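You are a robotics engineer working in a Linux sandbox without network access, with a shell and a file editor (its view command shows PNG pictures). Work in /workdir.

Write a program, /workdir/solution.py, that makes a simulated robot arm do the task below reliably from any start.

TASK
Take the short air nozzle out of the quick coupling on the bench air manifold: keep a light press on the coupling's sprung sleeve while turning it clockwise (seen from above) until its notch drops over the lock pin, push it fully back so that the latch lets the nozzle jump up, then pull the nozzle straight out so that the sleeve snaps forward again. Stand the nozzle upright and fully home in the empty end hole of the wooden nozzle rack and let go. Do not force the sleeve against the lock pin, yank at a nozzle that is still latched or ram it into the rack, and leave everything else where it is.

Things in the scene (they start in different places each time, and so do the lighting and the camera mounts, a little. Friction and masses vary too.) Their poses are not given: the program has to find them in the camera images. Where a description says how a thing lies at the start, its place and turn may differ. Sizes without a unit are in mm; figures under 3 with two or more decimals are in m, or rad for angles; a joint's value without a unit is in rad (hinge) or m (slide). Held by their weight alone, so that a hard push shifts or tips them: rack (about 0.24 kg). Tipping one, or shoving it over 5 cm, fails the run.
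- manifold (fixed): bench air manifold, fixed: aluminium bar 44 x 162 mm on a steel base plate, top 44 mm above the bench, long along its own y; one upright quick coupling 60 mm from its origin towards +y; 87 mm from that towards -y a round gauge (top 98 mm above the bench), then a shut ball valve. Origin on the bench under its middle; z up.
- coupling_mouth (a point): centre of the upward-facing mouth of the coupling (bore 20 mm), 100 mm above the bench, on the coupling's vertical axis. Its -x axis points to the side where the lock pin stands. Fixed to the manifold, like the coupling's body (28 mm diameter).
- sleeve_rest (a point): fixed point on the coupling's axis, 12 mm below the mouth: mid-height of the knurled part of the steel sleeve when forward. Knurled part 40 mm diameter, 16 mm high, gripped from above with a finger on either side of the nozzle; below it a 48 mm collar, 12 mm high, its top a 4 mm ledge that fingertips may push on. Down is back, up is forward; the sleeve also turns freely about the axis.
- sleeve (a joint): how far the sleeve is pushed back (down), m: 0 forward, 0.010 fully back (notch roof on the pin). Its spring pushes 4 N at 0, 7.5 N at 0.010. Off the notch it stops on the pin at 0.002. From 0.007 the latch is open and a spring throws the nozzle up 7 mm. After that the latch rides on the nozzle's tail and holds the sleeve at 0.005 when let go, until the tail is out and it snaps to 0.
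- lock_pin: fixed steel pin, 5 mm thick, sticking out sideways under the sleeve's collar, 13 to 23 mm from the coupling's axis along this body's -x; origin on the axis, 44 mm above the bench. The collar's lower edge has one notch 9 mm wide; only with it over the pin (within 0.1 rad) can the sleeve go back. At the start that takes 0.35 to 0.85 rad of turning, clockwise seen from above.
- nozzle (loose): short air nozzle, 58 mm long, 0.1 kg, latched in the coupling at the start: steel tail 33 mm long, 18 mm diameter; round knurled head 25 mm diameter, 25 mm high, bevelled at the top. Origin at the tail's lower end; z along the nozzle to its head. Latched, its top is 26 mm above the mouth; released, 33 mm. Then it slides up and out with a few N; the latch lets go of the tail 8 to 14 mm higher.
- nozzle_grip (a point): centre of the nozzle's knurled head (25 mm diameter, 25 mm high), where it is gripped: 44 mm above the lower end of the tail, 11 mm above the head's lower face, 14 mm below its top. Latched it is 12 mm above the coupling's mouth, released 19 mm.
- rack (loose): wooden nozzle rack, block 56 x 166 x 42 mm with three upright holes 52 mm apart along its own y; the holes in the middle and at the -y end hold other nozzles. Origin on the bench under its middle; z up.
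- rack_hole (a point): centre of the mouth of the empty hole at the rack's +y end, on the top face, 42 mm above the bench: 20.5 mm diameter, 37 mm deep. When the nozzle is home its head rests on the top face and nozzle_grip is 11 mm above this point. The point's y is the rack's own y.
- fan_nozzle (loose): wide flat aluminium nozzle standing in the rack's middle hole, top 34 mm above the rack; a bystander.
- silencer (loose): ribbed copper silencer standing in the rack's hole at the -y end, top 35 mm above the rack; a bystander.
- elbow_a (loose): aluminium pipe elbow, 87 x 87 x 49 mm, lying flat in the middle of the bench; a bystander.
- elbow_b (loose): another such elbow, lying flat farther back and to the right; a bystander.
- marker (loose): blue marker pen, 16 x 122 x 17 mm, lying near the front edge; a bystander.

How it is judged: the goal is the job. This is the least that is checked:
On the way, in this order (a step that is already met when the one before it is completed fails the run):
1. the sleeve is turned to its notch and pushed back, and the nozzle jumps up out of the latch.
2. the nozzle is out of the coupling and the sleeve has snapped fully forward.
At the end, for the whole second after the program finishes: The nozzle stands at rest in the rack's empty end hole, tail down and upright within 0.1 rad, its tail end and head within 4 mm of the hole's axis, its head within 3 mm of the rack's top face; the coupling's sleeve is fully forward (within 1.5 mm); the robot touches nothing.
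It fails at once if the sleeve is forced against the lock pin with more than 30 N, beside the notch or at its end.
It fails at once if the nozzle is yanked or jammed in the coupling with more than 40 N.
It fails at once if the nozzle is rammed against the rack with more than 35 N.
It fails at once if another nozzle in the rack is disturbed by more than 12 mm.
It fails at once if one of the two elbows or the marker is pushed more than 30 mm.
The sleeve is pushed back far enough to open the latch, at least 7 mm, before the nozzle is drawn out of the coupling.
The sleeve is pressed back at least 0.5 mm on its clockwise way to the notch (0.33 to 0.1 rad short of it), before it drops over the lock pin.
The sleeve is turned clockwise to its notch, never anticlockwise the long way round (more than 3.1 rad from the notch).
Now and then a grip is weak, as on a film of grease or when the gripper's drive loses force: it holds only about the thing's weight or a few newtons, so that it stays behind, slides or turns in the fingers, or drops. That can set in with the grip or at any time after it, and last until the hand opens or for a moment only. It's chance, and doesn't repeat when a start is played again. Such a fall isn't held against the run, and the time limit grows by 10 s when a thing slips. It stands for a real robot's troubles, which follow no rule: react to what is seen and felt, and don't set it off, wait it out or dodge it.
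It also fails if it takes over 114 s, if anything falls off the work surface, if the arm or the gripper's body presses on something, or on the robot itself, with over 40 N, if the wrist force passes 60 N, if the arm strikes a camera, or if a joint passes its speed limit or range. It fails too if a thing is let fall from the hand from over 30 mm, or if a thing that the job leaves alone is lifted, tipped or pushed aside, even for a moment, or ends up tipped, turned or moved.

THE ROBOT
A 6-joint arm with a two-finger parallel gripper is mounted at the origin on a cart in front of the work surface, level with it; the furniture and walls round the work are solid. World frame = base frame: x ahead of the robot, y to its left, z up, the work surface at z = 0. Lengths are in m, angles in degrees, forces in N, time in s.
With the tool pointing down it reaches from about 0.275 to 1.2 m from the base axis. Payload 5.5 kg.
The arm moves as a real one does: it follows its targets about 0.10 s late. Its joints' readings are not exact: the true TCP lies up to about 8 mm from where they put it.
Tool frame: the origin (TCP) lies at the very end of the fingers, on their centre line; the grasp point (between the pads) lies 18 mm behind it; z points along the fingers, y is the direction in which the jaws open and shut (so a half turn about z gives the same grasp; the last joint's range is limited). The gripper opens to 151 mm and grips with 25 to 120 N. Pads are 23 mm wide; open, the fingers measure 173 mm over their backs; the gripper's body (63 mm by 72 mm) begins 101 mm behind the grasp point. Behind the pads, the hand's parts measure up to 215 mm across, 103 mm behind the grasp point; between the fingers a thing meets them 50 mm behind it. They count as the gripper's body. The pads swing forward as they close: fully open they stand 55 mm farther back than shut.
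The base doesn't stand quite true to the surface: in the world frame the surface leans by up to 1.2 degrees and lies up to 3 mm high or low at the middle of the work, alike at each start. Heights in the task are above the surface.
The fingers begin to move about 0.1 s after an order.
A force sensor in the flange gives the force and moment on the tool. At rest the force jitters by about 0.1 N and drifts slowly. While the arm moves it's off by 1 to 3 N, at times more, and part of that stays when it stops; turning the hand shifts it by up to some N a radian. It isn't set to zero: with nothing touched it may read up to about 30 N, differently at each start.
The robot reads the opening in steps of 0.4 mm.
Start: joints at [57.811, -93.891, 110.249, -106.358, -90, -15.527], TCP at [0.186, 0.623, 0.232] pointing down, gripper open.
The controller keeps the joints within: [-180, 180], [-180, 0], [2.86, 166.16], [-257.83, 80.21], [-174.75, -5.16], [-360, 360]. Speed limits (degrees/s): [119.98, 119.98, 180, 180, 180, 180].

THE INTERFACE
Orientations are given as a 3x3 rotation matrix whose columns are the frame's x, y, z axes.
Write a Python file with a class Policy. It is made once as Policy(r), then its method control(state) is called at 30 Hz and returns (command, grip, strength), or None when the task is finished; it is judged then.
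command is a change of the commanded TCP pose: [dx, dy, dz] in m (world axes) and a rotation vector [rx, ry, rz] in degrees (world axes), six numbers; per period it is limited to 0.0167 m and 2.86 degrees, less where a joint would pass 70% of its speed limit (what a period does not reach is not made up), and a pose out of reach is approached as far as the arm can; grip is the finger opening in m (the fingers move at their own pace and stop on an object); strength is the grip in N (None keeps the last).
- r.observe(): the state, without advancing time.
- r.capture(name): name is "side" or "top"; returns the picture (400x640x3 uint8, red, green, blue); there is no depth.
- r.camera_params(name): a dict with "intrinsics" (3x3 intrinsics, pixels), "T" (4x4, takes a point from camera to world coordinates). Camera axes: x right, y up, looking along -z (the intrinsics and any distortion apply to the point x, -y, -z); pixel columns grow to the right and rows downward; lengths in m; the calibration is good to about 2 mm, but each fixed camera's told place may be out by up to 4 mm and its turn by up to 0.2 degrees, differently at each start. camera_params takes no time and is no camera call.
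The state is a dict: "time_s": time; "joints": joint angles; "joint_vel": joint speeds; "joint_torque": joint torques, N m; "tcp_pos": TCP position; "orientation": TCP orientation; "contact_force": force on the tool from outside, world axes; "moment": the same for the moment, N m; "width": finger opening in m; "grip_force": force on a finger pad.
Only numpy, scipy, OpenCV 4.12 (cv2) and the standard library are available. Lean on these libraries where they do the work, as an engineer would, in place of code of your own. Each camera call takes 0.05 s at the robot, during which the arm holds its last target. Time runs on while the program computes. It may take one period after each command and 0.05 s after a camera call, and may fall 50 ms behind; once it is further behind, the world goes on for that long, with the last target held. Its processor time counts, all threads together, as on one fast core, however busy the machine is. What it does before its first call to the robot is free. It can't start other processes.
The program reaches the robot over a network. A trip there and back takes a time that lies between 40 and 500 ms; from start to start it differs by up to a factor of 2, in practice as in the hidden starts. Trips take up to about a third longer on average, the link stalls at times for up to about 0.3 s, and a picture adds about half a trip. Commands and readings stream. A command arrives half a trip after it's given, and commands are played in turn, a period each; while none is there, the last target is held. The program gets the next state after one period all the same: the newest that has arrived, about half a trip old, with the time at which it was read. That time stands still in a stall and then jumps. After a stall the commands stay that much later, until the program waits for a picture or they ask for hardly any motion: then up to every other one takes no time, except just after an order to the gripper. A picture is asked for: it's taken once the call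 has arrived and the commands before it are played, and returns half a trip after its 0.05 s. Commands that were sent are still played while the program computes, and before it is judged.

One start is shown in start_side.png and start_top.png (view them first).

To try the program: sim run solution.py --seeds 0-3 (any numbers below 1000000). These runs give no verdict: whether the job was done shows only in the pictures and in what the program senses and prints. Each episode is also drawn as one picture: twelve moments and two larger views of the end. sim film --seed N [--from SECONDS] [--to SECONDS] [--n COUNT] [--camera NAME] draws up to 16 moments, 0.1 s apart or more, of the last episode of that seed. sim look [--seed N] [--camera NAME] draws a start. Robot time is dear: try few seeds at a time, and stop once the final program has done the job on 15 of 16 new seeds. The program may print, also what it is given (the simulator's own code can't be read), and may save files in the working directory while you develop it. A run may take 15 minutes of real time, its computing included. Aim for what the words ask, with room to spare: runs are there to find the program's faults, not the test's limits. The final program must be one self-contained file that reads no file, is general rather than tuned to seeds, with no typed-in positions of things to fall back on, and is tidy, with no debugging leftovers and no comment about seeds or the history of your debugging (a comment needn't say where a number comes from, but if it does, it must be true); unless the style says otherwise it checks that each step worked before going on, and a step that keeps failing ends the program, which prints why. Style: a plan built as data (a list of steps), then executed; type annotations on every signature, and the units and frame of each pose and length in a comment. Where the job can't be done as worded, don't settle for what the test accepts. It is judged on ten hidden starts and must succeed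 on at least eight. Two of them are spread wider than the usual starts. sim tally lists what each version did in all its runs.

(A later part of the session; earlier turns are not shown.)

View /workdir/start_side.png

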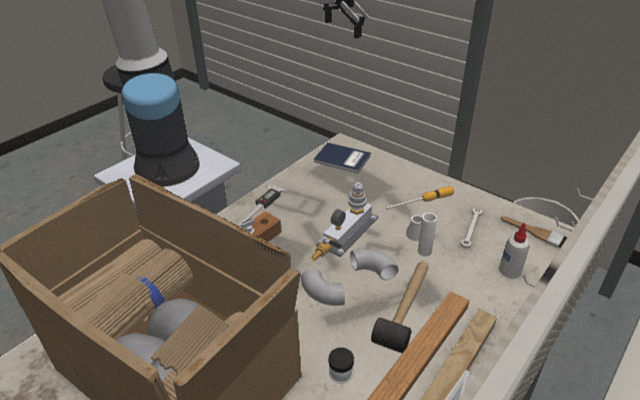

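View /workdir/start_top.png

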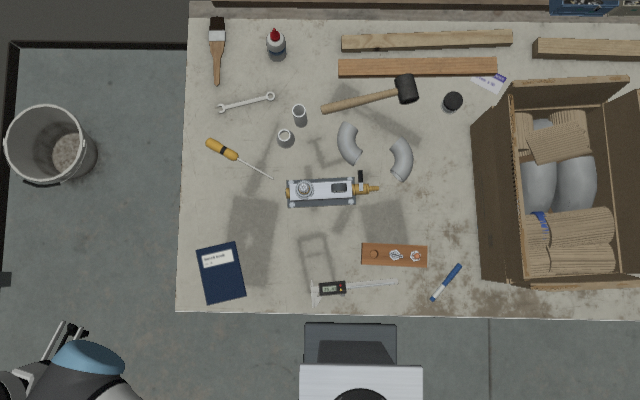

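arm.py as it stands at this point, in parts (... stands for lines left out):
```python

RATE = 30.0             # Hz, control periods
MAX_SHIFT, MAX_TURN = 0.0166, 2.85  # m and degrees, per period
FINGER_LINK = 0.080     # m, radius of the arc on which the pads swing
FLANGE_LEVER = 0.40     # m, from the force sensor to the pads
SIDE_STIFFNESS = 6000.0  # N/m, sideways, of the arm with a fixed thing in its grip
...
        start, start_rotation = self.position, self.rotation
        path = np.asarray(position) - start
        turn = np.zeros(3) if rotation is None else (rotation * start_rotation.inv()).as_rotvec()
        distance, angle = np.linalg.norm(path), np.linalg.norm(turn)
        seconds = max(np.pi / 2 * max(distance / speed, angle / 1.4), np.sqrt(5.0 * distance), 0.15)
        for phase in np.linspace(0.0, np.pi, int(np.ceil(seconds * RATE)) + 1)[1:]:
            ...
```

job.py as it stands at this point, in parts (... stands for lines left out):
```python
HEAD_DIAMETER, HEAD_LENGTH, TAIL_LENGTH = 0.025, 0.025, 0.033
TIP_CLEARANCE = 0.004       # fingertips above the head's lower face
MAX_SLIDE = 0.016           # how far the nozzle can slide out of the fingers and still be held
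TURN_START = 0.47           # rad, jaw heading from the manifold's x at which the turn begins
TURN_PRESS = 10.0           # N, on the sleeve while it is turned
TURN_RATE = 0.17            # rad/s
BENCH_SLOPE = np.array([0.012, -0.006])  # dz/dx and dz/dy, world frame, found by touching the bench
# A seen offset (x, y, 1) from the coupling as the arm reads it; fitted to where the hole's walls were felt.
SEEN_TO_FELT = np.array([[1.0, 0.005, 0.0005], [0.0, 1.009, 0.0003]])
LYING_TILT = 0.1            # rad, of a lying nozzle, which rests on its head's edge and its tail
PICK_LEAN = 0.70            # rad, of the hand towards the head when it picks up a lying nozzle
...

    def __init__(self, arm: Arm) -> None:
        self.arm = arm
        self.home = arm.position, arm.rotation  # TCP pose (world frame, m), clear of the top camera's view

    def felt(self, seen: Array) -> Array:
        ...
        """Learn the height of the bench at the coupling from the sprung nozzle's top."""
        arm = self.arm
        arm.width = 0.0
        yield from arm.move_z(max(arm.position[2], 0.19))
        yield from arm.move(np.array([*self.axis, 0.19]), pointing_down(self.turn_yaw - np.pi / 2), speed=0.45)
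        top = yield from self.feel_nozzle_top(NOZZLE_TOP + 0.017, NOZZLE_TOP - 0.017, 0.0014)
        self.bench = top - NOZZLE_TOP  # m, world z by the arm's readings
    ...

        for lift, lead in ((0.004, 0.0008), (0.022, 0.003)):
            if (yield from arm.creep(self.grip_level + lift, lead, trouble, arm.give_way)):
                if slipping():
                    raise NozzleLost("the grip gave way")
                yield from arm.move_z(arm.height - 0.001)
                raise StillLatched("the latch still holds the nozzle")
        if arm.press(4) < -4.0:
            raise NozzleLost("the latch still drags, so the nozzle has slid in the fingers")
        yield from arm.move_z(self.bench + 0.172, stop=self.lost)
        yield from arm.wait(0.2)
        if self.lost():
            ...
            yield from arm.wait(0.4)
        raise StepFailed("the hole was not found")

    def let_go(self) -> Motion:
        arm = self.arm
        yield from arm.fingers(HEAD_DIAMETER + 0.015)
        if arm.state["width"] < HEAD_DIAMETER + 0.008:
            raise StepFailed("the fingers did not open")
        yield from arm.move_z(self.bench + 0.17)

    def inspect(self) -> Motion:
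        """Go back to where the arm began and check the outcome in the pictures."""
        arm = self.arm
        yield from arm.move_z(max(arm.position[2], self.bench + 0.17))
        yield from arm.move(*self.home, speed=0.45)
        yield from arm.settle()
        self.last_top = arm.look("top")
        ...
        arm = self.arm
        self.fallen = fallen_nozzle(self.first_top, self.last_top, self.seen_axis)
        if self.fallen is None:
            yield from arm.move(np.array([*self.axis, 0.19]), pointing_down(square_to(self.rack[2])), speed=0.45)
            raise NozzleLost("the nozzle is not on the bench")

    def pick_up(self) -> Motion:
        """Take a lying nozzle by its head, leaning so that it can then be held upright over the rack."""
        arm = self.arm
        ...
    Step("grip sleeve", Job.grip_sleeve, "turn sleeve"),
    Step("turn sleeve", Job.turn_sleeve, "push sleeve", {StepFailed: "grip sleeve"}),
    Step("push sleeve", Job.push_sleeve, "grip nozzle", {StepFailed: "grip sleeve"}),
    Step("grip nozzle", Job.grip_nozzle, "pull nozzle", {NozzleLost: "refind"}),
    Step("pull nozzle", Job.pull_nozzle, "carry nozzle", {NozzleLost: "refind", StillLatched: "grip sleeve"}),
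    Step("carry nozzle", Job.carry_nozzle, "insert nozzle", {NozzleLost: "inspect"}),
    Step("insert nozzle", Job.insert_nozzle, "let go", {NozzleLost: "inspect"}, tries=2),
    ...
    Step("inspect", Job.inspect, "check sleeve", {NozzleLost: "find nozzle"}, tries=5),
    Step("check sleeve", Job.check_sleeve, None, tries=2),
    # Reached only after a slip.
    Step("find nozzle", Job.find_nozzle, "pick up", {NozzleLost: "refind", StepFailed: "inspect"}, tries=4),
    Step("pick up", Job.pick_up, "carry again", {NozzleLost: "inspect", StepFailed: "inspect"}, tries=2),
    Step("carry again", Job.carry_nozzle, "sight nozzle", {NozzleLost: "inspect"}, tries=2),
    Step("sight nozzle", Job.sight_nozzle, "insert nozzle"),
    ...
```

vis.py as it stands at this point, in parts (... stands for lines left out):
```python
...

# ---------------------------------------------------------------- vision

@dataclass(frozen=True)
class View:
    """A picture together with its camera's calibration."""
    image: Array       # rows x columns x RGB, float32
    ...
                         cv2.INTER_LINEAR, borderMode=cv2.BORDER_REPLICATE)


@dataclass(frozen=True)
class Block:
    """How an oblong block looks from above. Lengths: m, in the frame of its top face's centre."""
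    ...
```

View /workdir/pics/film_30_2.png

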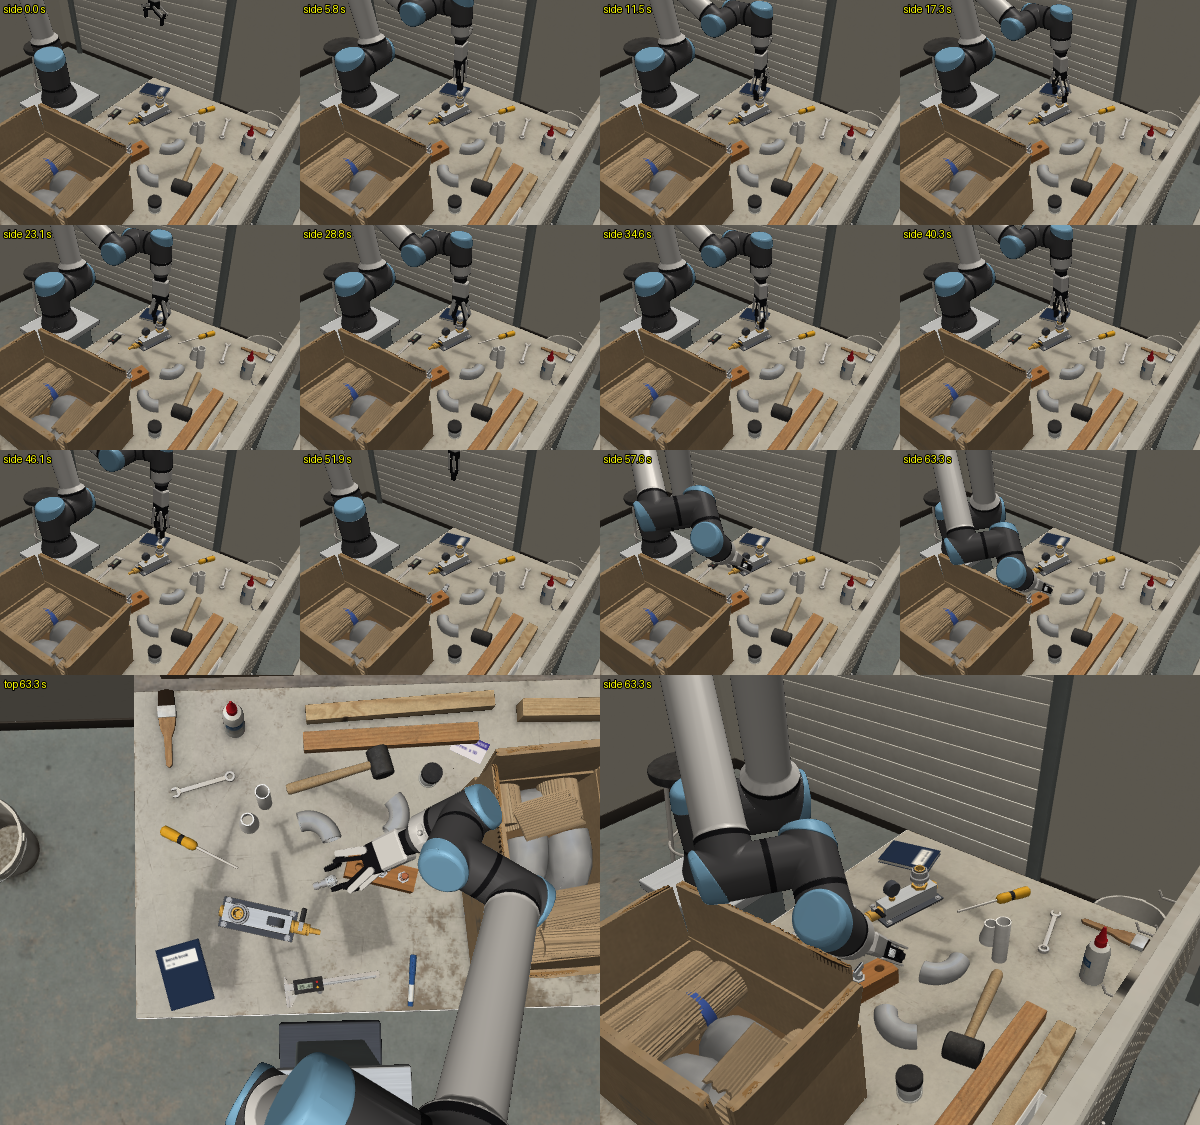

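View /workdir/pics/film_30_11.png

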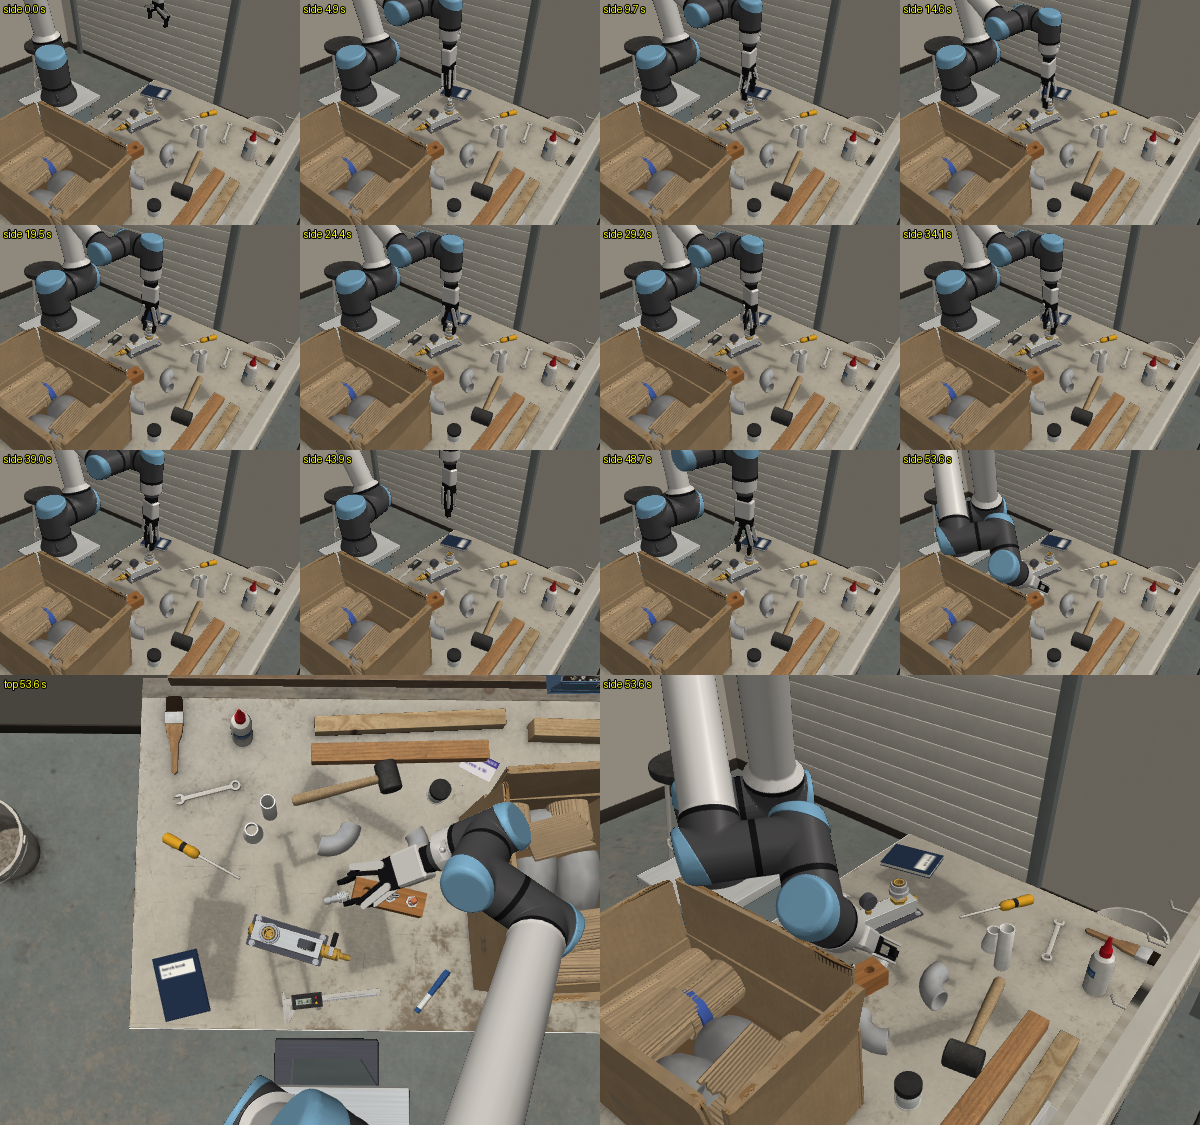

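```bash
cd /workdir; python3 - <<'E'
import pickle,numpy as np
L,V,J=pickle.load(open('data/l_80818.pkl','rb'))
for l in L[::150]: print(l[0],np.round(l[4]['joints']),round(np.degrees(l[2])))
def rep(s,a,b):
    assert s.count(a)==1,a
    return s.replace(a,b)
a=open('arm.py').read()
a=rep(a,'''        distance, angle =''','''        if abs(self.state["joints"][5] - np.degrees(turn[2])) > WRIST_RANGE and abs(turn[2]) > np.pi / 2:
            turn *= 1.0 - 2 * np.pi / np.linalg.norm(turn)  # the other way round
        distance, angle =''')
a=rep(a,"FINGER_LINK = 0.080","WRIST_RANGE = 270.0     # degrees, either way, within which big turns keep the last joint\nFINGER_LINK = 0.080")
open('arm.py','w').write(a)
s=open('job.py').read()
s=rep(s,s[s.index('    def pick_up('):s.index('    def let_go(') if s.index('    def let_go(')>s.index('    def pick_up(') else s.index('@dataclass(frozen=True)\nclass Step')],'''    def lying_pose(self) -> tuple[Array, Array, Array]:
        """The lying nozzle's felt head centre (m), its tail-to-head unit vector and the level one across it."""
        centre, heading = self.fallen
        across = np.cross(UP, [*heading, 0.0])
        head = self.felt(centre) + (HEAD_DIAMETER + HEAD_LENGTH * LYING_TILT) / 2 * UP
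        return head, Rotation.from_rotvec(-LYING_TILT * across).apply([*heading, 0.0]), across

    def jaws_along(self, direction: Array) -> Rotation:
        """Fingers down and jaws along a level direction, by the smaller turn from the present target."""
        jaw = direction * np.copysign(1.0, direction @ self.arm.rotation.as_matrix()[:, 1])
        return pointing_down(np.arctan2(jaw[1], jaw[0]))

    def come_down(self, level: float) -> Motion:
        """Lower the hand to a level (m) just over the bench, backing off if it meets something."""
        arm = self.arm

        def bumped() -> bool:
            return np.linalg.norm(arm.wrench()[0]) > 6.0

        yield from arm.tare()
        if ((yield from arm.move_z(level + 0.012, speed=0.06, stop=bumped))
                or (yield from arm.creep(level, 0.003, bumped))):
            if arm.height > level + 0.004:
                yield from arm.move_z(SAFE_LEVEL)
                raise StepFailed("something is in the way near the fallen nozzle")
            yield from arm.move_z(arm.height + 0.001)
        yield from arm.wait(0.3)

    def take_lying(self, grasp: Array, rotation: Rotation) -> Motion:
        """Close on the lying nozzle with the TCP at a pose (world frame, m), and lift it."""
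        arm = self.arm
        arm.width = HEAD_DIAMETER + 0.015
        yield from arm.move(np.array([*grasp[:2], SAFE_LEVEL]), self.jaws_along(rotation.as_matrix()[:, 1]), speed=0.45)
        yield from arm.move(np.array([*grasp[:2], 0.12]), rotation)
        yield from self.come_down(grasp[2])
        yield from arm.fingers(0.0)
        yield from arm.move_z(SAFE_LEVEL, speed=0.25, stop=self.lost)
        if self.lost():
            yield from arm.fingers(HEAD_DIAMETER + 0.015)
            raise NozzleLost("the nozzle was not picked up")

    def turn_round(self) -> Motion:
        """The hand has room to lean only towards +y, where the arm began: lay the head that way if need be."""
        arm = self.arm
        centre, heading = self.fallen
        if heading[1] > -0.1:
            return
        head, _, across = self.lying_pose()
        yield from self.take_lying(head - 0.010 * UP, self.jaws_along(across))
        self.fallen = centre - TAIL_LENGTH * heading, -heading  # end for end, on the same patch of bench
        head = self.lying_pose()[0]
        yield from arm.move(np.array([*head[:2], 0.13]), Rotation.from_rotvec(np.pi * UP) * arm.rotation)
        yield from self.come_down(head[2] - 0.010)
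        if self.lost():
            raise NozzleLost("the nozzle fell again")
        yield from arm.fingers(HEAD_DIAMETER + 0.015)
        yield from arm.move_z(SAFE_LEVEL, speed=0.25)

    def pick_up(self) -> Motion:
        """Take a lying nozzle by its head, leaning so that it can then be held upright over the rack."""
        arm = self.arm
        head, along, across = self.lying_pose()
        leaning = Rotation.from_rotvec(PICK_LEAN * across) * self.jaws_along(across)
        grasp = head - 0.002 * along - 0.004 * UP + setback(HEAD_DIAMETER) * leaning.as_matrix()[:, 2]
        yield from self.take_lying(grasp, leaning)
        over_rack = np.array([*turned([0.0, 1.0], self.rack[2]), 0.0])  # world, away from the other nozzles
        stand_up = Rotation.align_vectors([UP, over_rack], [along, np.cross(along, across)])[0]
        self.upright = stand_up * leaning
        self.tail = stand_up.apply(head - (HEAD_LENGTH / 2 + TAIL_LENGTH) * along - grasp)
        self.comply = None  # the moment tells the sideways force only while the fingers point down
        yield from arm.move(arm.position, self.jaws_along(across))
        jaw = self.upright.as_matrix()[:, 1]
        yield from arm.move(arm.position, pointing_down(np.arctan2(jaw[1], jaw[0])))


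''')
s=s.replace("max(arm.position[2], 0.19)","max(arm.position[2], SAFE_LEVEL)").replace("[*self.axis, 0.19]","[*self.axis, SAFE_LEVEL]")
s=rep(s,"self.bench + 0.172, stop","SAFE_LEVEL, stop")
s=rep(s,"        yield from arm.move_z(self.bench + 0.17)\n","")
s=rep(s,'''max(arm.position[2], self.bench + 0.17))
        yield from arm.move(*self.home, speed=0.45)''','''max(arm.position[2], SAFE_LEVEL))
        yield from arm.move(self.home, self.jaws_along(np.array([1.0, 0.0, 0.0])), speed=0.45)''')
s=rep(s,"self.home = arm.position, arm.rotation  # TCP pose (world frame, m)","self.home = arm.position  # TCP (world frame, m)")
s=rep(s,"TURN_START = ","SAFE_LEVEL = 0.18           # at which the fingers and a held nozzle clear the manifold\nTURN_START = ")
s=rep(s,'''                if slipping():
                    raise NozzleLost("the grip gave way")
''','''                if slipping():
                    if not self.lost() and arm.position[2] > self.grip_level + 0.012:  # well back into the bore
                        yield from arm.creep(self.grip_level + 0.012, 0.002, lambda: arm.press() > 3.0)
                    raise NozzleLost("the grip gave way")
''')
s=rep(s,'Job.find_nozzle, "pick up"','Job.find_nozzle, "turn round"')
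s=rep(s,'    Step("pick up"','    Step("turn round", Job.turn_round, "pick up", {NozzleLost: "inspect", StepFailed: "inspect"}, tries=2),\n    Step("pick up"')
s=rep(s,"[[1.0, 0.005, 0.0005], [0.0, 1.009, 0.0003]]","[[1.0, 0.0057, 0.0005], [0.0, 1.0099, 0.0004]]")
open('job.py','w').write(s)
E
cat > sl.py <<'E'

_pull=Job.pull_nozzle
def _p(self):
    print('sleeve drop while held back',sleeve_drop(self.first_side,self.arm.look('side'),self.seen_axis,self.bench))
    yield from _pull(self)
import dataclasses
PLAN[:]=[dataclasses.replace(s,action=_p) if s.name=='pull nozzle' else s for s in PLAN]
E
(cat vis.py arm.py job.py dev.py drop.py sl.py; echo FRAC=0.4) > t.py; sim run t.py --seeds 2,11 | grep -v "end [gN]"
```

```text
survey [  58.  -94.  110. -106.  -90.  -16.] -17
touch nozzle [ -14. -105.  129. -114.  -90.  -32.] -72
centre across [ -14. -103.  131. -118.  -90.  -32.] -72
centre in line [ -15. -101.  132. -121.  -90.  -33.] -72
centre in line [ -15. -101.  132. -121.  -90. -122.] 18
turn sleeve [ -15. -101.  133. -122.  -90. -122.] 18
push sleeve [ -15. -100.  133. -122.  -90. -100.] -5
grip nozzle [ -15. -100.  133. -123.  -90. -100.] -4
refind [ -15. -104.  128. -114.  -90. -116.] 11
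pull nozzle [ -15. -103.  130. -117.  -90. -116.] 11
carry nozzle [  11. -105.  126. -110.  -90.  -90.] 11
pick up [   8.  -93.  114. -111.  -90.   48.] -130
pick up [  29.  -79.  135. -163. -127.   64.] -130
pick up [  29.  -87.  132. -152. -127.   64.] -130
carry again [  30.  -91.  116. -103. -120.  -68.] 11
insert nozzle [  39.  -82.  120. -105. -128.  -54.] 11
insert nozzle [  39.  -81.  121. -106. -128.  -54.] 11
insert nozzle [  39.  -80.  121. -108. -128.  -54.] 11
insert nozzle [  39.  -79.  122. -109. -128.  -54.] 11
inspect [  41.  -88.  113.  -93. -121.  -49.] 7
seed 2: ran (96.2 s, 1.99 s of it while the program computed)
  peaks (forces smoothed over 0.04 s; joint_speed as a share of its limit): {'wrist_N': 19.69, 'joint_speed': 0.45}
  printed:
      [  1.8] end survey          z-b 232.0 yaw -0.29 w 150.7 peak 6.2 Mz -0.01
      [  9.4] end touch nozzle    z-b 126.6 yaw -1.34 w 0.0 peak 8.5 Mz 0.00
      [ 15.3] end centre across   z-b 82.7 yaw -1.34 w 38.2 peak 5.0 Mz -0.01
      [ 22.7] end centre in line  z-b 82.7 yaw 0.23 w 38.2 peak 3.6 Mz 0.01
      [ 32.6] end turn sleeve     z-b 75.9 yaw -0.34 w 38.2 peak 13.0 Mz -0.00
      [ 39.0] end push sleeve     z-b 71.0 yaw -0.48 w 47.8 peak 18.7 Mz -0.02
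    sleeve drop while held back 0.005
      [ 46.6] end pull nozzle     z-b 168.1 yaw -0.27 w 22.1 peak 7.7 Mz -0.01
    48.8 s: 'carry nozzle' failed: the nozzle fell on the way
      [ 48.8] end carry nozzle    z-b 175.8 yaw -0.27 w 0.0 peak 1.8 Mz 0.00
    52.3 s: 'inspect' failed: the nozzle is not standing in the rack's hole
      [ 52.3] end inspect         z-b 227.8 yaw 0.00 w 0.0 peak 2.1 Mz 0.01
      [ 73.9] end turn round      z-b 129.6 yaw -2.84 w 40.0 peak 14.2 Mz -0.01
    81.1 s: 'pick up' failed: something is in the way near the fallen nozzle
      [ 81.1] end pick up         z-b 157.8 yaw -2.84 w 40.0 peak 20.3 Mz 0.00
    84.3 s: 'inspect' failed: the nozzle is not standing in the rack's hole
      [ 84.3] end inspect         z-b 227.8 yaw -3.14 w 40.0 peak 3.4 Mz 0.06
    94.6 s: 'pick up' failed: something is in the way near the fallen nozzle
    Giving up: 'pick up' failed 2 time(s).
      [ 94.6] end pick up         z-b 158.6 yaw -2.84 w 40.0 peak 19.6 Mz -0.01
    log 47077 axis [0.5216 0.2311] off [ 1.6618 -3.8775] bench 4.2 hole [ 0.624  -0.0504]
seed 11: ran (113.67 s, 1.77 s of it while the program computed)
  peaks (forces smoothed over 0.04 s; joint_speed as a share of its limit): {'wrist_N': 18.62, 'joint_speed': 0.45}
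  printed:
      [  1.7] end survey          z-b 232.0 yaw -0.29 w 150.7 peak 2.8 Mz 0.03
      [  8.9] end touch nozzle    z-b 126.6 yaw -1.38 w 0.0 peak 4.0 Mz -0.01
      [ 14.7] end centre across   z-b 82.7 yaw -1.38 w 37.8 peak 4.6 Mz -0.01
      [ 20.2] end centre in line  z-b 82.7 yaw 0.19 w 38.2 peak 4.6 Mz 0.00
      [ 28.1] end turn sleeve     z-b 76.0 yaw -0.15 w 38.2 peak 11.6 Mz 0.04
      [ 33.9] end push sleeve     z-b 71.1 yaw -0.28 w 47.5 peak 18.1 Mz 0.02
    sleeve drop while held back 0.005
      [ 41.1] end pull nozzle     z-b 165.2 yaw -0.22 w 22.1 peak 7.2 Mz 0.01
    43.0 s: 'carry nozzle' failed: the nozzle fell on the way
      [ 43.0] end carry nozzle    z-b 175.7 yaw -0.22 w -0.0 peak 1.6 Mz 0.00
    46.5 s: 'inspect' failed: the nozzle is not standing in the rack's hole
      [ 46.5] end inspect         z-b 227.7 yaw 0.00 w 0.0 peak 2.1 Mz -0.01
      [ 67.9] end turn round      z-b 141.3 yaw -2.72 w 40.0 peak 14.1 Mz -0.01
      [ 79.0] end pick up         z-b 175.6 yaw -0.31 w 21.8 peak 6.7 Mz -0.01
      [ 81.3] end carry again     z-b 102.9 yaw -0.22 w 21.8 peak 13.3 Mz -0.00
      [ 81.9] end sight nozzle    z-b 102.9 yaw -0.22 w 21.8 peak 0.2 Mz -0.01
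      [106.3] end insert nozzle   z-b 50.9 yaw -0.22 w 21.8 peak 6.0 Mz 0.24
      [106.8] end let go          z-b 51.2 yaw -0.22 w 40.0 peak 7.5 Mz -0.02
      [111.4] end inspect         z-b 227.7 yaw 0.00 w 40.0 peak 4.9 Mz -0.03
    111.8 s: done
      [111.8] end check sleeve    z-b 227.7 yaw 0.00 w 40.0 peak 4.4 Mz -0.02
    log 34765 axis [0.5022 0.1624] off [10.1762 -1.8342] bench 4.3 hole [ 0.5918 -0.06  ]
seed 2 drawn, picture: /workdir/pics/film_32_2.png
seed 11 drawn, picture: /workdir/pics/film_32_11.png
2 run
```

View /workdir/pics/film_32_11.png

```bash
cd /workdir; python3 - <<'E'
import pickle,numpy as np
np.set_printoptions(precision=1,suppress=True,linewidth=200)
for k,t0,t1,n in((47077,73,82,6),(47077,56,73,12),(34765,78,107,12)):
  L,V,J=pickle.load(open(f'data/l_{k}.pkl','rb'))
  for l in L[::n]:
    s=l[4]
    if t0<s['time_s']<t1: print(l[0],'%.1f'%s['time_s'],l[1]*1e3,s['tcp_pos']*1e3,'%.1f %.1f'%(s['width']*1e3,s['grip_force']),l[5][0],l[5][1])
  print()
E
sim film --seed 2 --from 76 --to 81 --n 6 --camera side
```

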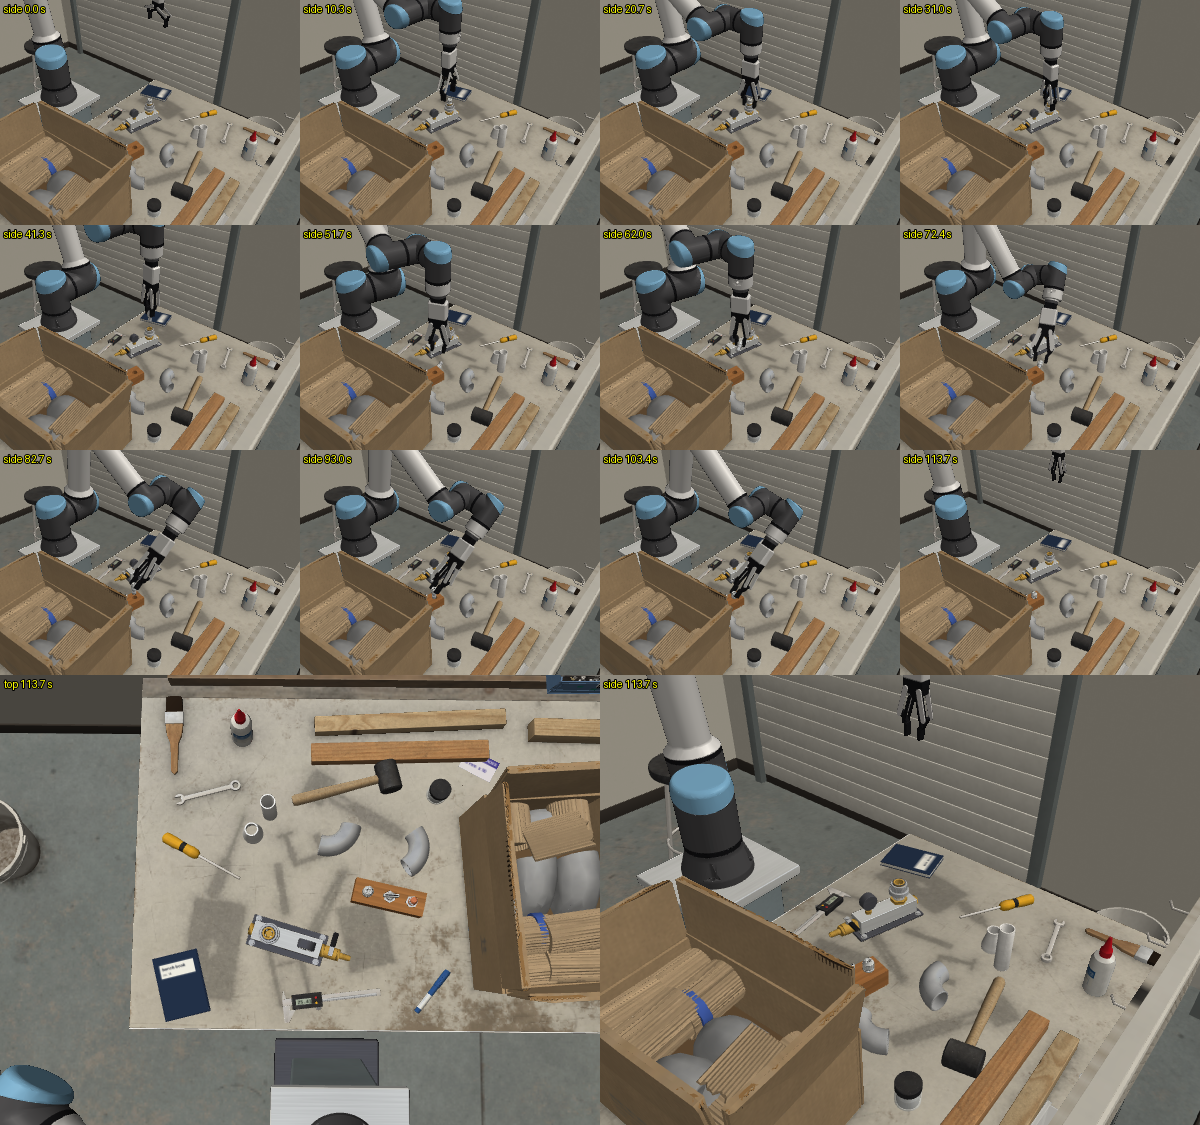

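```text
turn round 73.2 [588.3  42.5  59.6] [588.2  42.5  10. ] 40.0 0.0 [-0.7  0.2  1.6] [-0.  0. -0.]
turn round 73.4 [588.3  42.5 107. ] [587.9  42.6  23.9] 40.0 0.0 [-0.1 -0.1 -0.1] [-0. -0. -0.]
turn round 73.6 [588.3  42.5 150.6] [588.2  42.5  59.9] 40.0 0.0 [0.  0.2 0.7] [-0. -0. -0.]
turn round 73.8 [588.3  42.5 176.6] [588.5  42.5 107. ] 40.0 0.0 [ 0.1 -2.2  0.8] [-0. -0. -0.]
pick up 74.0 [588.8  40.9 180. ] [588.6  42.5 150.4] 40.0 0.0 [-0.8  0.2  2. ] [-0. -0. -0.]
pick up 74.2 [589.1  40.  176. ] [588.7  42.5 176.1] 40.0 0.0 [0.4 0.1 1.5] [-0.  0. -0.]
pick up 74.4 [589.1  40.  157.8] [588.9  40.9 180.1] 40.0 0.0 [-0.5  0.6  0.9] [-0.1  0.  -0. ]
pick up 74.6 [589.1  40.  135. ] [589.5  39.5 175.5] 40.0 0.0 [-0.5 -1.4  1.9] [-0.1 -0.  -0. ]
pick up 74.8 [589.1  40.  121. ] [589.4  39.3 157.1] 40.0 0.0 [-0.7  2.6  0.6] [ 0.7  0.2 -0. ]
pick up 75.0 [589.1  40.  120. ] [589.   39.7 135.3] 40.0 0.0 [-2.4  4.6 -0.4] [ 1.6  0.5 -0.1]
pick up 75.2 [589.1  40.  120. ] [588.4  40.2 120.6] 40.0 0.0 [-2.4  6.4 -2.3] [ 2.3  0.7 -0.1]
pick up 75.4 [589.1  40.  120. ] [588.9  40.2 119.8] 40.0 0.0 [-2.3  5.5 -0.4] [ 1.9  0.6 -0.1]
pick up 75.6 [589.1  40.  120. ] [589.1  40.  120. ] 40.0 0.0 [-2.5  4.6 -0.8] [ 1.9  0.6 -0.1]
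pick up 75.8 [589.1  40.  119.6] [589.1  40.  120. ] 40.0 0.0 [-0.2  0.1  0. ] [-0.  0. -0.]
pick up 76.0 [589.1  40.  116.6] [589.1  40.  120. ] 40.0 0.0 [ 0.2 -0.1  0. ] [-0.  0. -0.]
pick up 76.2 [589.1  40.  110.9] [589.1  40.  119.6] 40.0 0.0 [0.3 0.2 0.4] [-0.  0. -0.]
pick up 76.4 [589.1  40.  102.7] [589.1  40.  116.6] 40.0 0.0 [ 0.6  0.2 -0.2] [-0. -0. -0.]
pick up 76.5 [589.1  40.   92.6] [589.1  40.  111.1] 40.0 0.0 [0.2 0.3 0.5] [-0.  0. -0.]
pick up 76.8 [589.1  40.   81.3] [589.1  40.  102.6] 40.0 0.0 [0.8 0.3 0.2] [-0.  0. -0.]
pick up 77.0 [589.1  40.   69.5] [589.1  40.   92.6] 40.0 0.0 [0.4 0.4 0.4] [-0.  0. -0.]
pick up 77.2 [589.1  40.   57.9] [589.1  40.   81.3] 40.0 0.0 [ 0.9 -0.2  0.2] [-0.  0. -0.]
pick up 77.4 [589.1  40.   47.4] [589.1  40.   69.5] 40.0 0.0 [0.6 0.7 0.2] [ 0.  0. -0.]
pick up 77.6 [589.1  40.   38.5] [589.1  40.   57.9] 40.0 0.0 [ 1.6 -0.2 -0.1] [ 0.  0. -0.]
pick up 77.8 [589.1  40.   31.9] [589.1  40.   47.8] 40.0 0.0 [1.1 0.6 0.4] [ 0.  0. -0.]
pick up 78.0 [589.1  40.   27.9] [589.1  40.   38.5] 40.0 0.0 [ 0.9  0.4 -1. ] [ 0.  0. -0.]
pick up 78.2 [589.1  40.   26.9] [589.   40.   31.9] 40.0 0.0 [ 0.5 -0.1  0.3] [ 0. -0.  0.]
pick up 78.4 [589.1  40.   25.8] [589.  40.  28.] 40.0 0.0 [ 1.   0.2 -0.2] [0. 0. 0.]
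pick up 78.6 [589.1  40.   24.2] [589.   40.   26.9] 40.0 0.0 [ 0.9 -0.4 -0.1] [-0.  0. -0.]
pick up 78.8 [589.1  40.   22.9] [589.1  40.   25.8] 40.0 0.0 [1.2 0.4 0.1] [-0.  0. -0.]
pick up 79.0 [589.1  40.   21.2] [589.1  40.   24.2] 40.0 0.0 [0.9 0.8 0.6] [ 0.  0. -0.]
pick up 79.2 [589.1  40.   19.8] [589.1  40.   22.9] 40.0 0.0 [0.6 0.4 0.4] [-0.  0. -0.]
pick up 79.3 [589.1  40.   18.3] [589.2  40.   21.4] 40.0 0.0 [-0.9  1.2  4.9] [-0.8  0.3 -0.3]
pick up 79.6 [589.1  40.   21.9] [589.9  39.9  20.7] 40.0 0.0 [ 4.7 -0.8  9. ] [-2.2 -1.2  0.8]
pick up 79.8 [589.1  40.   35.9] [590.6  39.8  20. ] 40.0 0.0 [ 1.4  1.  20.2] [-4.  -0.6  0.2]
pick up 80.0 [589.1  40.   58.5] [589.1  40.   22.3] 40.0 0.0 [-0.2 -0.2 -1.1] [ 0.1  0.1 -0. ]
pick up 80.2 [589.1  40.   86.6] [589.   40.   36.2] 40.0 0.0 [-0.1 -0.3 -1.7] [ 0.  0. -0.]
pick up 80.4 [589.1  40.  116.4] [589.   40.   58.7] 40.0 0.0 [ 0.6 -0.6 -0.9] [ 0. -0. -0.]
pick up 80.5 [589.1  40.  143.8] [589.1  40.   85.5] 40.0 0.0 [ 0.9 -0.3 -0.8] [0. 0. 0.]
pick up 80.8 [589.1  40.  165.1] [589.2  40.  116.4] 40.0 0.0 [ 0.7  0.7 -1. ] [-0.  0. -0.]
pick up 81.0 [589.1  40.  177.6] [589.2  40.1 143.7] 40.0 0.0 [ 1.5 -0.5 -0.9] [-0. -0. -0.]
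inspect 81.2 [589.1  40.  180. ] [589.2  40.1 165. ] 40.0 0.0 [ 1.2 -0.7  0.7] [-0. -0. -0.]
inspect 81.3 [587.5  42.3 180.2] [589.2  40.1 177.1] 40.0 0.0 [ 0.4  0.6 -0. ] [-0.1 -0.   0. ]
inspect 81.6 [574.9  60.5 181.8] [589.1  40.  180. ] 40.0 0.0 [ 1.   0.2 -1. ] [-0.  0. -0.]
inspect 81.8 [550.6  95.7 185. ] [587.   42.9 180.2] 40.0 0.0 [ 1.6 -1.  -0.6] [-0.1 -0.1  0. ]
inspect 82.0 [516.1 145.7 189.4] [574.4  61.2 181.7] 40.0 0.0 [ 1.6 -1.2  0.3] [-0.1 -0.1  0. ]

turn round 56.4 [597.8  10.7 122. ] [598.2  10.6 174. ] 40.0 0.0 [-0.2  0.2  1.4] [-0.  0.  0.]
turn round 56.8 [597.8  10.7 120. ] [597.5  10.8 122.3] 40.0 0.0 [-1.4  0.1 -1.4] [-0.  0.  0.]
turn round 57.2 [597.8  10.7 120. ] [597.8  10.7 120. ] 40.0 0.0 [-0.3  0.9 -0.5] [-0.  0.  0.]
turn round 57.6 [597.8  10.7 114.3] [597.8  10.7 120. ] 40.0 0.0 [-0.1 -0.   0.2] [-0.  0.  0.]
turn round 58.0 [597.8  10.7  98.4] [597.9  10.7 113.9] 40.0 0.0 [-0.7 -0.   0.7] [-0. -0.  0.]
turn round 58.4 [597.8  10.7  76.1] [597.9  10.7  97.9] 40.0 0.0 [-0.2  0.5  0.7] [ 0. -0.  0.]
turn round 58.8 [597.8  10.7  52.6] [597.8  10.7  76. ] 40.0 0.0 [-0.9  0.2  0.6] [ 0. -0.  0.]
turn round 59.2 [597.8  10.7  33.5] [597.8  10.7  52.1] 40.0 0.0 [-0.3  0.7 -0.1] [-0. -0.  0.]
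turn round 59.6 [597.8  10.7  23.2] [597.8  10.7  33.2] 40.0 0.0 [-0.6  0.1  0.7] [ 0. -0. -0.]
turn round 60.0 [597.8  10.7  21. ] [597.8  10.7  23.1] 40.0 0.0 [0.  0.6 0.4] [-0. -0.  0.]
turn round 60.3 [597.8  10.7  18.1] [597.8  10.7  21.1] 40.0 0.0 [-0.9  0.1  0.5] [-0. -0.  0.]
turn round 60.8 [597.8  10.7  15. ] [597.8  10.7  18.1] 40.0 0.0 [0.1 0.1 0.2] [-0.  0.  0.]
turn round 61.2 [597.8  10.7  11.9] [597.8  10.7  14.9] 40.0 0.0 [-0.4 -0.3  0.2] [-0.  0.  0.]
turn round 61.6 [597.8  10.7  10.1] [597.8  10.7  11.8] 40.0 0.0 [-0.7  0.1  0.7] [ 0. -0. -0.]
turn round 62.0 [597.8  10.7  10.1] [597.8  10.7  10.1] 40.0 0.0 [-0.5  0.3  0.6] [ 0. -0.  0.]
turn round 62.4 [597.8  10.7  19.6] [598.2  10.7  10.4] 22.1 40.3 [0.3 2.1 3.5] [ 0.6 -0.3 -0. ]
turn round 62.8 [597.8  10.7  99.1] [597.4  10.8  21.1] 22.1 40.2 [ 0.   0.6 -2.6] [-0. -0.  0.]
turn round 63.2 [597.8  10.7 173.9] [597.9  10.7 101.1] 22.1 40.2 [ 0.1 -0.2 -0.9] [-0. -0.  0.]
turn round 63.6 [597.7  11.1 179.3] [598.1  10.6 174.1] 22.1 40.2 [ 0.5  0.3 -0. ] [-0.  0.  0.]
turn round 64.0 [597.   13.4 175.7] [597.6  11.2 179.1] 22.1 40.2 [-0.2  0.1 -1. ] [-0. -0. -0.]
turn round 64.4 [595.8  17.3 169.6] [596.9  13.5 175.5] 22.1 40.2 [-0.8 -0.1 -1.3] [-0. -0. -0.]
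turn round 64.8 [594.3  22.4 161.6] [595.7  17.4 169.3] 22.1 40.2 [ 0.2 -1.2  0.6] [-0. -0. -0.]
turn round 65.2 [592.6  28.  152.8] [594.2  22.5 161.3] 22.1 40.2 [-1.3 -2.3 -0.2] [ 0. -0. -0.]
turn round 65.6 [591.   33.4 144.2] [592.5  28.2 152.5] 22.1 40.2 [-2.1 -2.7 -0.9] [-0. -0. -0.]
turn round 66.0 [589.7  38.  137.1] [590.9  33.6 144. ] 22.1 40.2 [-1.  -2.5 -0.8] [-0.  -0.1 -0. ]
turn round 66.4 [588.7  41.2 132.1] [589.5  38.1 136.8] 22.1 40.2 [-2.8 -2.6 -0.8] [-0.  -0.1  0. ]
turn round 66.8 [588.3  42.5 130. ] [588.6  41.2 132. ] 22.1 40.2 [-3.3 -1.2 -1.1] [-0.  -0.1 -0. ]
turn round 67.2 [588.3  42.5 130. ] [588.2  42.5 130. ] 22.1 40.2 [-3.5 -1.5 -0.8] [-0. -0.  0.]
turn round 67.6 [588.3  42.5 129.4] [588.2  42.6 129.9] 22.1 40.2 [ 0.2 -0.1  0.3] [ 0.  0. -0.]
turn round 68.0 [588.3  42.5 120.8] [588.2  42.5 129.2] 22.1 40.2 [-0.2 -0.1  0.3] [-0.  0.  0.]
turn round 68.4 [588.3  42.5 103.5] [588.2  42.5 120.4] 22.1 40.2 [ 0.5 -0.3  0.5] [-0.  0. -0.]
turn round 68.8 [588.3  42.5  80.9] [588.2  42.5 103.4] 22.1 40.2 [-0.5  0.2  0.1] [ 0. -0. -0.]
turn round 69.2 [588.3  42.5  57.3] [588.2  42.5  80.8] 22.1 40.2 [-0.4  1.   0.4] [-0.  0. -0.]
turn round 69.6 [588.3  42.5  37.3] [588.2  42.6  56.7] 22.1 40.2 [-0.9  0.3 -0.5] [ 0.  0. -0.]
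turn round 70.0 [588.3  42.5  24.8] [588.2  42.6  38.1] 22.1 40.2 [-1.   0.2  0.5] [-0. -0. -0.]
turn round 70.4 [588.3  42.5  21.8] [588.2  42.6  25.4] 22.1 40.2 [0.  0.6 0.7] [-0.  0. -0.]
turn round 70.8 [588.3  42.5  18.7] [588.2  42.6  21.7] 22.1 40.2 [-0.2 -0.5  0.8] [0. 0. 0.]
turn round 71.2 [588.3  42.5  15.6] [588.2  42.6  18.6] 22.1 40.2 [-0.6  0.1  0.3] [-0.  0. -0.]
turn round 71.5 [588.3  42.5  12.6] [588.2  42.6  15.6] 22.1 40.2 [-0.2  0.2  0.4] [-0. -0. -0.]
turn round 72.0 [588.3  42.5   9.8] [588.2  42.6  12.5] 22.1 40.2 [-0.5  0.   0.7] [-0. -0.  0.]
turn round 72.4 [588.3  42.5   9.8] [588.4  42.7  10.1] 22.1 41.6 [-5.9  3.7 14.2] [ 1.1  2.3 -0.1]
turn round 72.8 [588.3  42.5   9.8] [588.3  42.5   9.9] 38.6 0.0 [-0.4  0.4  2.4] [-0.  0. -0.]

pick up 78.3 [568.7  14.9 180. ] [568.6  15.  179.9] 21.8 40.2 [ 3.4 10.  -5.3] [ 0.9 -1.7  0. ]
pick up 78.7 [568.7  14.9 180. ] [568.7  14.9 179.9] 21.8 40.2 [ 0.4 12.  -6.3] [ 1.6 -1.1  0. ]
carry again 79.1 [569.2  13.7 180. ] [568.7  14.9 179.9] 21.8 40.2 [-2.2 12.  -5.1] [ 1.8 -0.6 -0. ]
carry again 79.5 [587.  -31.9 180. ] [570.   10.8 179.8] 21.8 40.2 [-2.9 11.4 -5.7] [ 1.9 -0.4 -0. ]
carry again 79.9 [601.3 -68.6 180. ] [589.1 -39.6 179.5] 21.8 40.3 [-2.  14.2 -9.8] [ 3.6 -0.9  0. ]
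carry again 80.3 [601.3 -68.6 141.2] [601.2 -68.2 178.1] 21.8 40.3 [ -1.8  11.7 -11.9] [ 4.2 -1.   0. ]
carry again 80.7 [601.3 -68.6 107.3] [601.2 -68.6 133.8] 21.8 40.3 [ -2.7  12.4 -12.3] [ 4.4 -1.   0. ]
carry again 81.1 [601.3 -68.6 107.3] [601.1 -68.6 107.1] 21.8 40.3 [ -3.   11.8 -11.3] [ 4.3 -1.   0. ]
insert nozzle 81.9 [599.8 -63.6 107.2] [601.2 -68.6 107.2] 21.8 40.3 [ 0.  -0.2 -0. ] [-0. -0. -0.]
insert nozzle 82.3 [599.8 -63.6 106.1] [599.7 -63.6 106.9] 21.8 40.3 [ 0.4 -0.1 -0.4] [ 0.  0. -0.]
insert nozzle 82.7 [599.8 -63.6 105. ] [599.7 -63.6 105.8] 21.8 40.3 [ 0.2  0.2 -0.6] [ 0.  0. -0.]
insert nozzle 83.1 [599.8 -63.6 103.9] [599.7 -63.6 104.7] 21.8 40.3 [-0.1 -0.4 -0.6] [-0. -0.  0.]
insert nozzle 83.5 [599.8 -63.6 102.7] [599.7 -63.6 103.6] 21.8 40.3 [ 0.5 -0.3 -0.8] [-0. -0. -0.]
insert nozzle 83.9 [599.8 -63.6 101.6] [599.7 -63.6 102.5] 21.8 40.3 [ 0.4  0.3 -0.5] [-0.  0. -0.]
insert nozzle 84.3 [599.8 -63.6 100.5] [599.7 -63.6 101.4] 21.8 40.3 [ 0.2  0.4 -0.5] [ 0.  0. -0.]
insert nozzle 84.7 [599.8 -63.6  99.4] [599.7 -63.6 100.3] 21.8 40.3 [ 0.   0.1 -0.3] [-0.  0. -0.]
insert nozzle 85.1 [599.8 -63.6  98.3] [599.7 -63.6  99.2] 21.8 40.3 [ 0.3 -0.1  0.1] [-0.  0. -0.]
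insert nozzle 85.5 [599.8 -63.6  97.2] [599.7 -63.6  98.1] 21.8 40.3 [-0.1  0.1 -0.8] [-0. -0. -0.]
insert nozzle 85.9 [599.8 -63.6  96.1] [599.7 -63.6  97. ] 21.8 40.3 [ 0.4  0.  -0.7] [-0. -0. -0.]
insert nozzle 86.3 [599.8 -63.6  95. ] [599.7 -63.6  95.9] 21.8 40.3 [ 0.5  0.3 -0.3] [ 0.  0. -0.]
insert nozzle 86.7 [599.8 -63.6  93.9] [599.7 -63.6  94.7] 21.8 40.3 [ 0.1  0.6 -0.4] [ 0. -0. -0.]
insert nozzle 87.1 [599.8 -63.6  92.7] [599.7 -63.6  93.6] 21.8 40.3 [ 0.1  0.  -0.5] [ 0.  0. -0.]
insert nozzle 87.5 [599.8 -63.6  91.6] [599.7 -63.6  92.5] 21.8 40.3 [ 0.5 -0.1 -0.4] [ 0.  0. -0.]
insert nozzle 87.9 [599.8 -63.6  90.5] [599.7 -63.6  91.4] 21.8 40.3 [ 0.1 -0.3 -0.7] [ 0.  0. -0.]
insert nozzle 88.3 [599.8 -63.6  89.4] [599.7 -63.6  90.3] 21.8 40.3 [-0.  -0.5 -0.5] [-0.  0. -0.]
insert nozzle 88.7 [599.8 -63.6  88.3] [599.7 -63.6  89.2] 21.8 40.3 [-0.4 -0.3 -0.3] [ 0.  0. -0.]
insert nozzle 89.1 [599.8 -63.6  87.2] [599.7 -63.6  88.1] 21.8 40.3 [ 0.2 -0.3 -0.4] [-0. -0.  0.]
insert nozzle 89.5 [599.8 -63.6  86.1] [599.7 -63.6  87. ] 21.8 40.3 [0.2 0.1 0.2] [-0.2 -0.   0. ]
insert nozzle 89.9 [599.8 -63.6  85. ] [600.  -63.7  86.1] 21.8 40.4 [ 1.  -0.1  2.6] [-0.8 -0.1  0.2]
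insert nozzle 90.3 [600.1 -64.1  87.7] [600.2 -63.7  85.3] 21.8 40.6 [ 1.6 -0.2  4.8] [-1.5 -0.1  0.5]
insert nozzle 90.7 [600.7 -65.2  87.7] [600.4 -64.8  87.6] 21.8 40.4 [ 0.3 -0.1 -0.6] [-0. -0.  0.]
insert nozzle 91.1 [600.7 -65.2  87. ] [600.6 -65.1  87.6] 21.8 40.4 [ 0.2  0.2 -0.9] [-0.  0. -0.]
insert nozzle 91.5 [600.7 -65.2  85.9] [600.6 -65.1  86.7] 21.8 40.4 [ 0.5  0.7 -0.6] [-0.  0.  0.]
insert nozzle 91.9 [600.7 -65.2  84.7] [600.6 -65.1  85.6] 21.8 40.4 [ 0.6  0.6 -0.3] [-0. -0.  0.]
insert nozzle 92.3 [600.7 -65.2  83.6] [600.7 -65.2  84.6] 21.8 40.4 [1.2 0.  0.1] [-0.2 -0.2  0.2]
insert nozzle 92.7 [600.7 -65.2  82.5] [600.8 -65.2  83.6] 21.8 40.4 [ 0.9 -0.1  1.2] [-0.3 -0.3  0.3]
insert nozzle 93.1 [600.7 -65.2  81.4] [600.8 -65.2  82.5] 21.8 40.4 [ 1.1 -0.2  0.9] [-0.4 -0.4  0.4]
insert nozzle 93.5 [600.7 -65.2  80.4] [600.9 -65.2  81.4] 21.8 40.4 [ 1.5 -0.5  0.7] [-0.4 -0.4  0.4]
insert nozzle 93.9 [600.7 -65.2  79.3] [600.9 -65.2  80.4] 21.8 40.4 [ 1.5 -0.1  0.8] [-0.4 -0.4  0.4]
insert nozzle 94.3 [600.7 -65.2  78.3] [600.9 -65.2  79.3] 21.8 40.4 [1.6 0.2 0.3] [-0.4 -0.4  0.5]
insert nozzle 94.7 [600.7 -65.2  77.2] [600.9 -65.2  78.3] 21.8 40.4 [1.5 0.  1.3] [-0.4 -0.4  0.5]
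insert nozzle 95.1 [600.7 -65.2  76.1] [600.9 -65.2  77.3] 21.8 40.4 [ 1.9 -0.   1.4] [-0.4 -0.5  0.5]
insert nozzle 95.5 [600.7 -65.2  75.1] [600.9 -65.2  76.2] 21.8 40.4 [ 2.  -0.2  1.3] [-0.5 -0.5  0.5]
insert nozzle 95.9 [600.7 -65.2  74. ] [600.9 -65.2  75.1] 21.8 40.4 [ 2.1 -0.3  1.3] [-0.5 -0.5  0.5]
insert nozzle 96.3 [600.7 -65.2  72.9] [600.9 -65.2  74. ] 21.8 40.4 [ 2.  -0.6  1.4] [-0.5 -0.5  0.5]
insert nozzle 96.7 [600.7 -65.2  71.9] [601.  -65.2  73. ] 21.8 40.4 [ 2.4 -0.4  0.8] [-0.5 -0.5  0.5]
insert nozzle 97.1 [600.7 -65.2  70.9] [601.  -65.2  72. ] 21.8 40.4 [ 2.6 -0.8  1.2] [-0.5 -0.5  0.5]
insert nozzle 97.5 [600.7 -65.2  69.9] [601.  -65.2  71. ] 21.8 40.4 [ 2.2 -0.8  1.2] [-0.5 -0.5  0.6]
insert nozzle 97.9 [600.7 -65.2  68.9] [601.  -65.2  70. ] 21.8 40.4 [ 1.9 -1.1  0.8] [-0.6 -0.6  0.6]
insert nozzle 98.3 [600.7 -65.2  67.9] [601.  -65.2  69. ] 21.8 40.4 [ 2.1 -0.7  1.1] [-0.6 -0.6  0.6]
insert nozzle 98.7 [600.7 -65.2  66.9] [601.  -65.2  68. ] 21.8 40.4 [ 2.2 -0.4  0.8] [-0.6 -0.6  0.6]
insert nozzle 99.1 [600.7 -65.2  66. ] [601.  -65.2  67.1] 21.8 40.4 [ 2.2 -0.3  1.3] [-0.6 -0.6  0.6]
insert nozzle 99.5 [600.7 -65.2  64.9] [601.  -65.2  66.1] 21.8 40.4 [ 2.3 -1.   1.7] [-0.6 -0.6  0.6]
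insert nozzle 99.9 [600.7 -65.2  63.9] [601.  -65.2  65.1] 21.8 40.4 [ 2.7 -0.2  1.5] [-0.6 -0.6  0.7]
insert nozzle 100.2 [600.7 -65.2  63.2] [601.  -65.2  64.3] 21.8 40.5 [ 2.5 -0.5  1.1] [-0.6 -0.6  0.7]
insert nozzle 100.7 [600.7 -65.2  62.2] [601.  -65.2  63.3] 21.8 40.5 [ 2.4 -0.7  1. ] [-0.7 -0.6  0.7]
insert nozzle 101.1 [600.7 -65.2  61.3] [601.1 -65.2  62.4] 21.8 40.5 [ 2.6 -0.8  1.3] [-0.7 -0.7  0.7]
insert nozzle 101.5 [600.7 -65.2  60.4] [601.1 -65.2  61.5] 21.8 40.5 [ 2.7 -0.6  1.1] [-0.7 -0.7  0.7]
insert nozzle 101.9 [600.7 -65.2  59.9] [601.1 -65.2  60.6] 21.8 40.5 [ 2.8 -0.8  1.2] [-0.7 -0.7  0.7]
insert nozzle 102.3 [600.7 -65.2  59.4] [601.1 -65.2  60.2] 21.8 40.5 [ 2.4 -0.7  1.5] [-0.7 -0.7  0.7]
insert nozzle 102.7 [600.7 -65.2  59. ] [601.1 -65.2  59.7] 21.8 40.5 [ 2.2 -0.6  1.6] [-0.7 -0.7  0.7]
insert nozzle 103.1 [600.7 -65.2  58.5] [601.1 -65.2  59.2] 21.8 40.5 [ 2.5 -0.1  1.5] [-0.7 -0.7  0.7]
insert nozzle 103.5 [600.7 -65.2  57.9] [601.1 -65.2  58.7] 21.8 40.5 [ 2.7 -0.4  1.7] [-0.7 -0.7  0.8]
insert nozzle 103.9 [600.7 -65.2  57.4] [601.1 -65.2  58.2] 21.8 40.5 [ 2.7 -0.1  1.6] [-0.7 -0.7  0.8]
insert nozzle 104.3 [600.7 -65.2  56.9] [601.1 -65.2  57.7] 21.8 40.5 [ 2.7 -0.3  1.6] [-0.7 -0.7  0.8]
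insert nozzle 104.7 [600.7 -65.2  56.4] [601.1 -65.2  57.2] 21.8 40.5 [ 3.  -0.4  1.5] [-0.7 -0.7  0.8]
insert nozzle 105.1 [600.7 -65.2  55.9] [601.1 -65.2  56.7] 21.8 40.5 [ 2.9 -0.2  2. ] [-0.7 -0.7  0.8]
insert nozzle 105.5 [600.7 -65.2  55.4] [601.1 -65.2  56.2] 21.8 40.5 [ 3.1 -0.1  1.2] [-0.7 -0.7  0.8]
insert nozzle 105.9 [600.7 -65.2  54.9] [601.1 -65.2  55.7] 21.8 40.5 [ 3.  -0.2  1.8] [-0.8 -0.7  0.8]
insert nozzle 106.3 [600.7 -65.2  55.5] [601.2 -65.3  55.3] 21.8 41.0 [1.7 1.1 5.4] [-1.4 -0.1  0.3]
let go 106.7 [600.7 -65.2  55.6] [600.8 -65.1  55.6] 23.2 20.0 [ 1.6 -0.6 -0.9] [-0.1 -0.4  0.3]

picture: /workdir/pics/part_0_2.png
```

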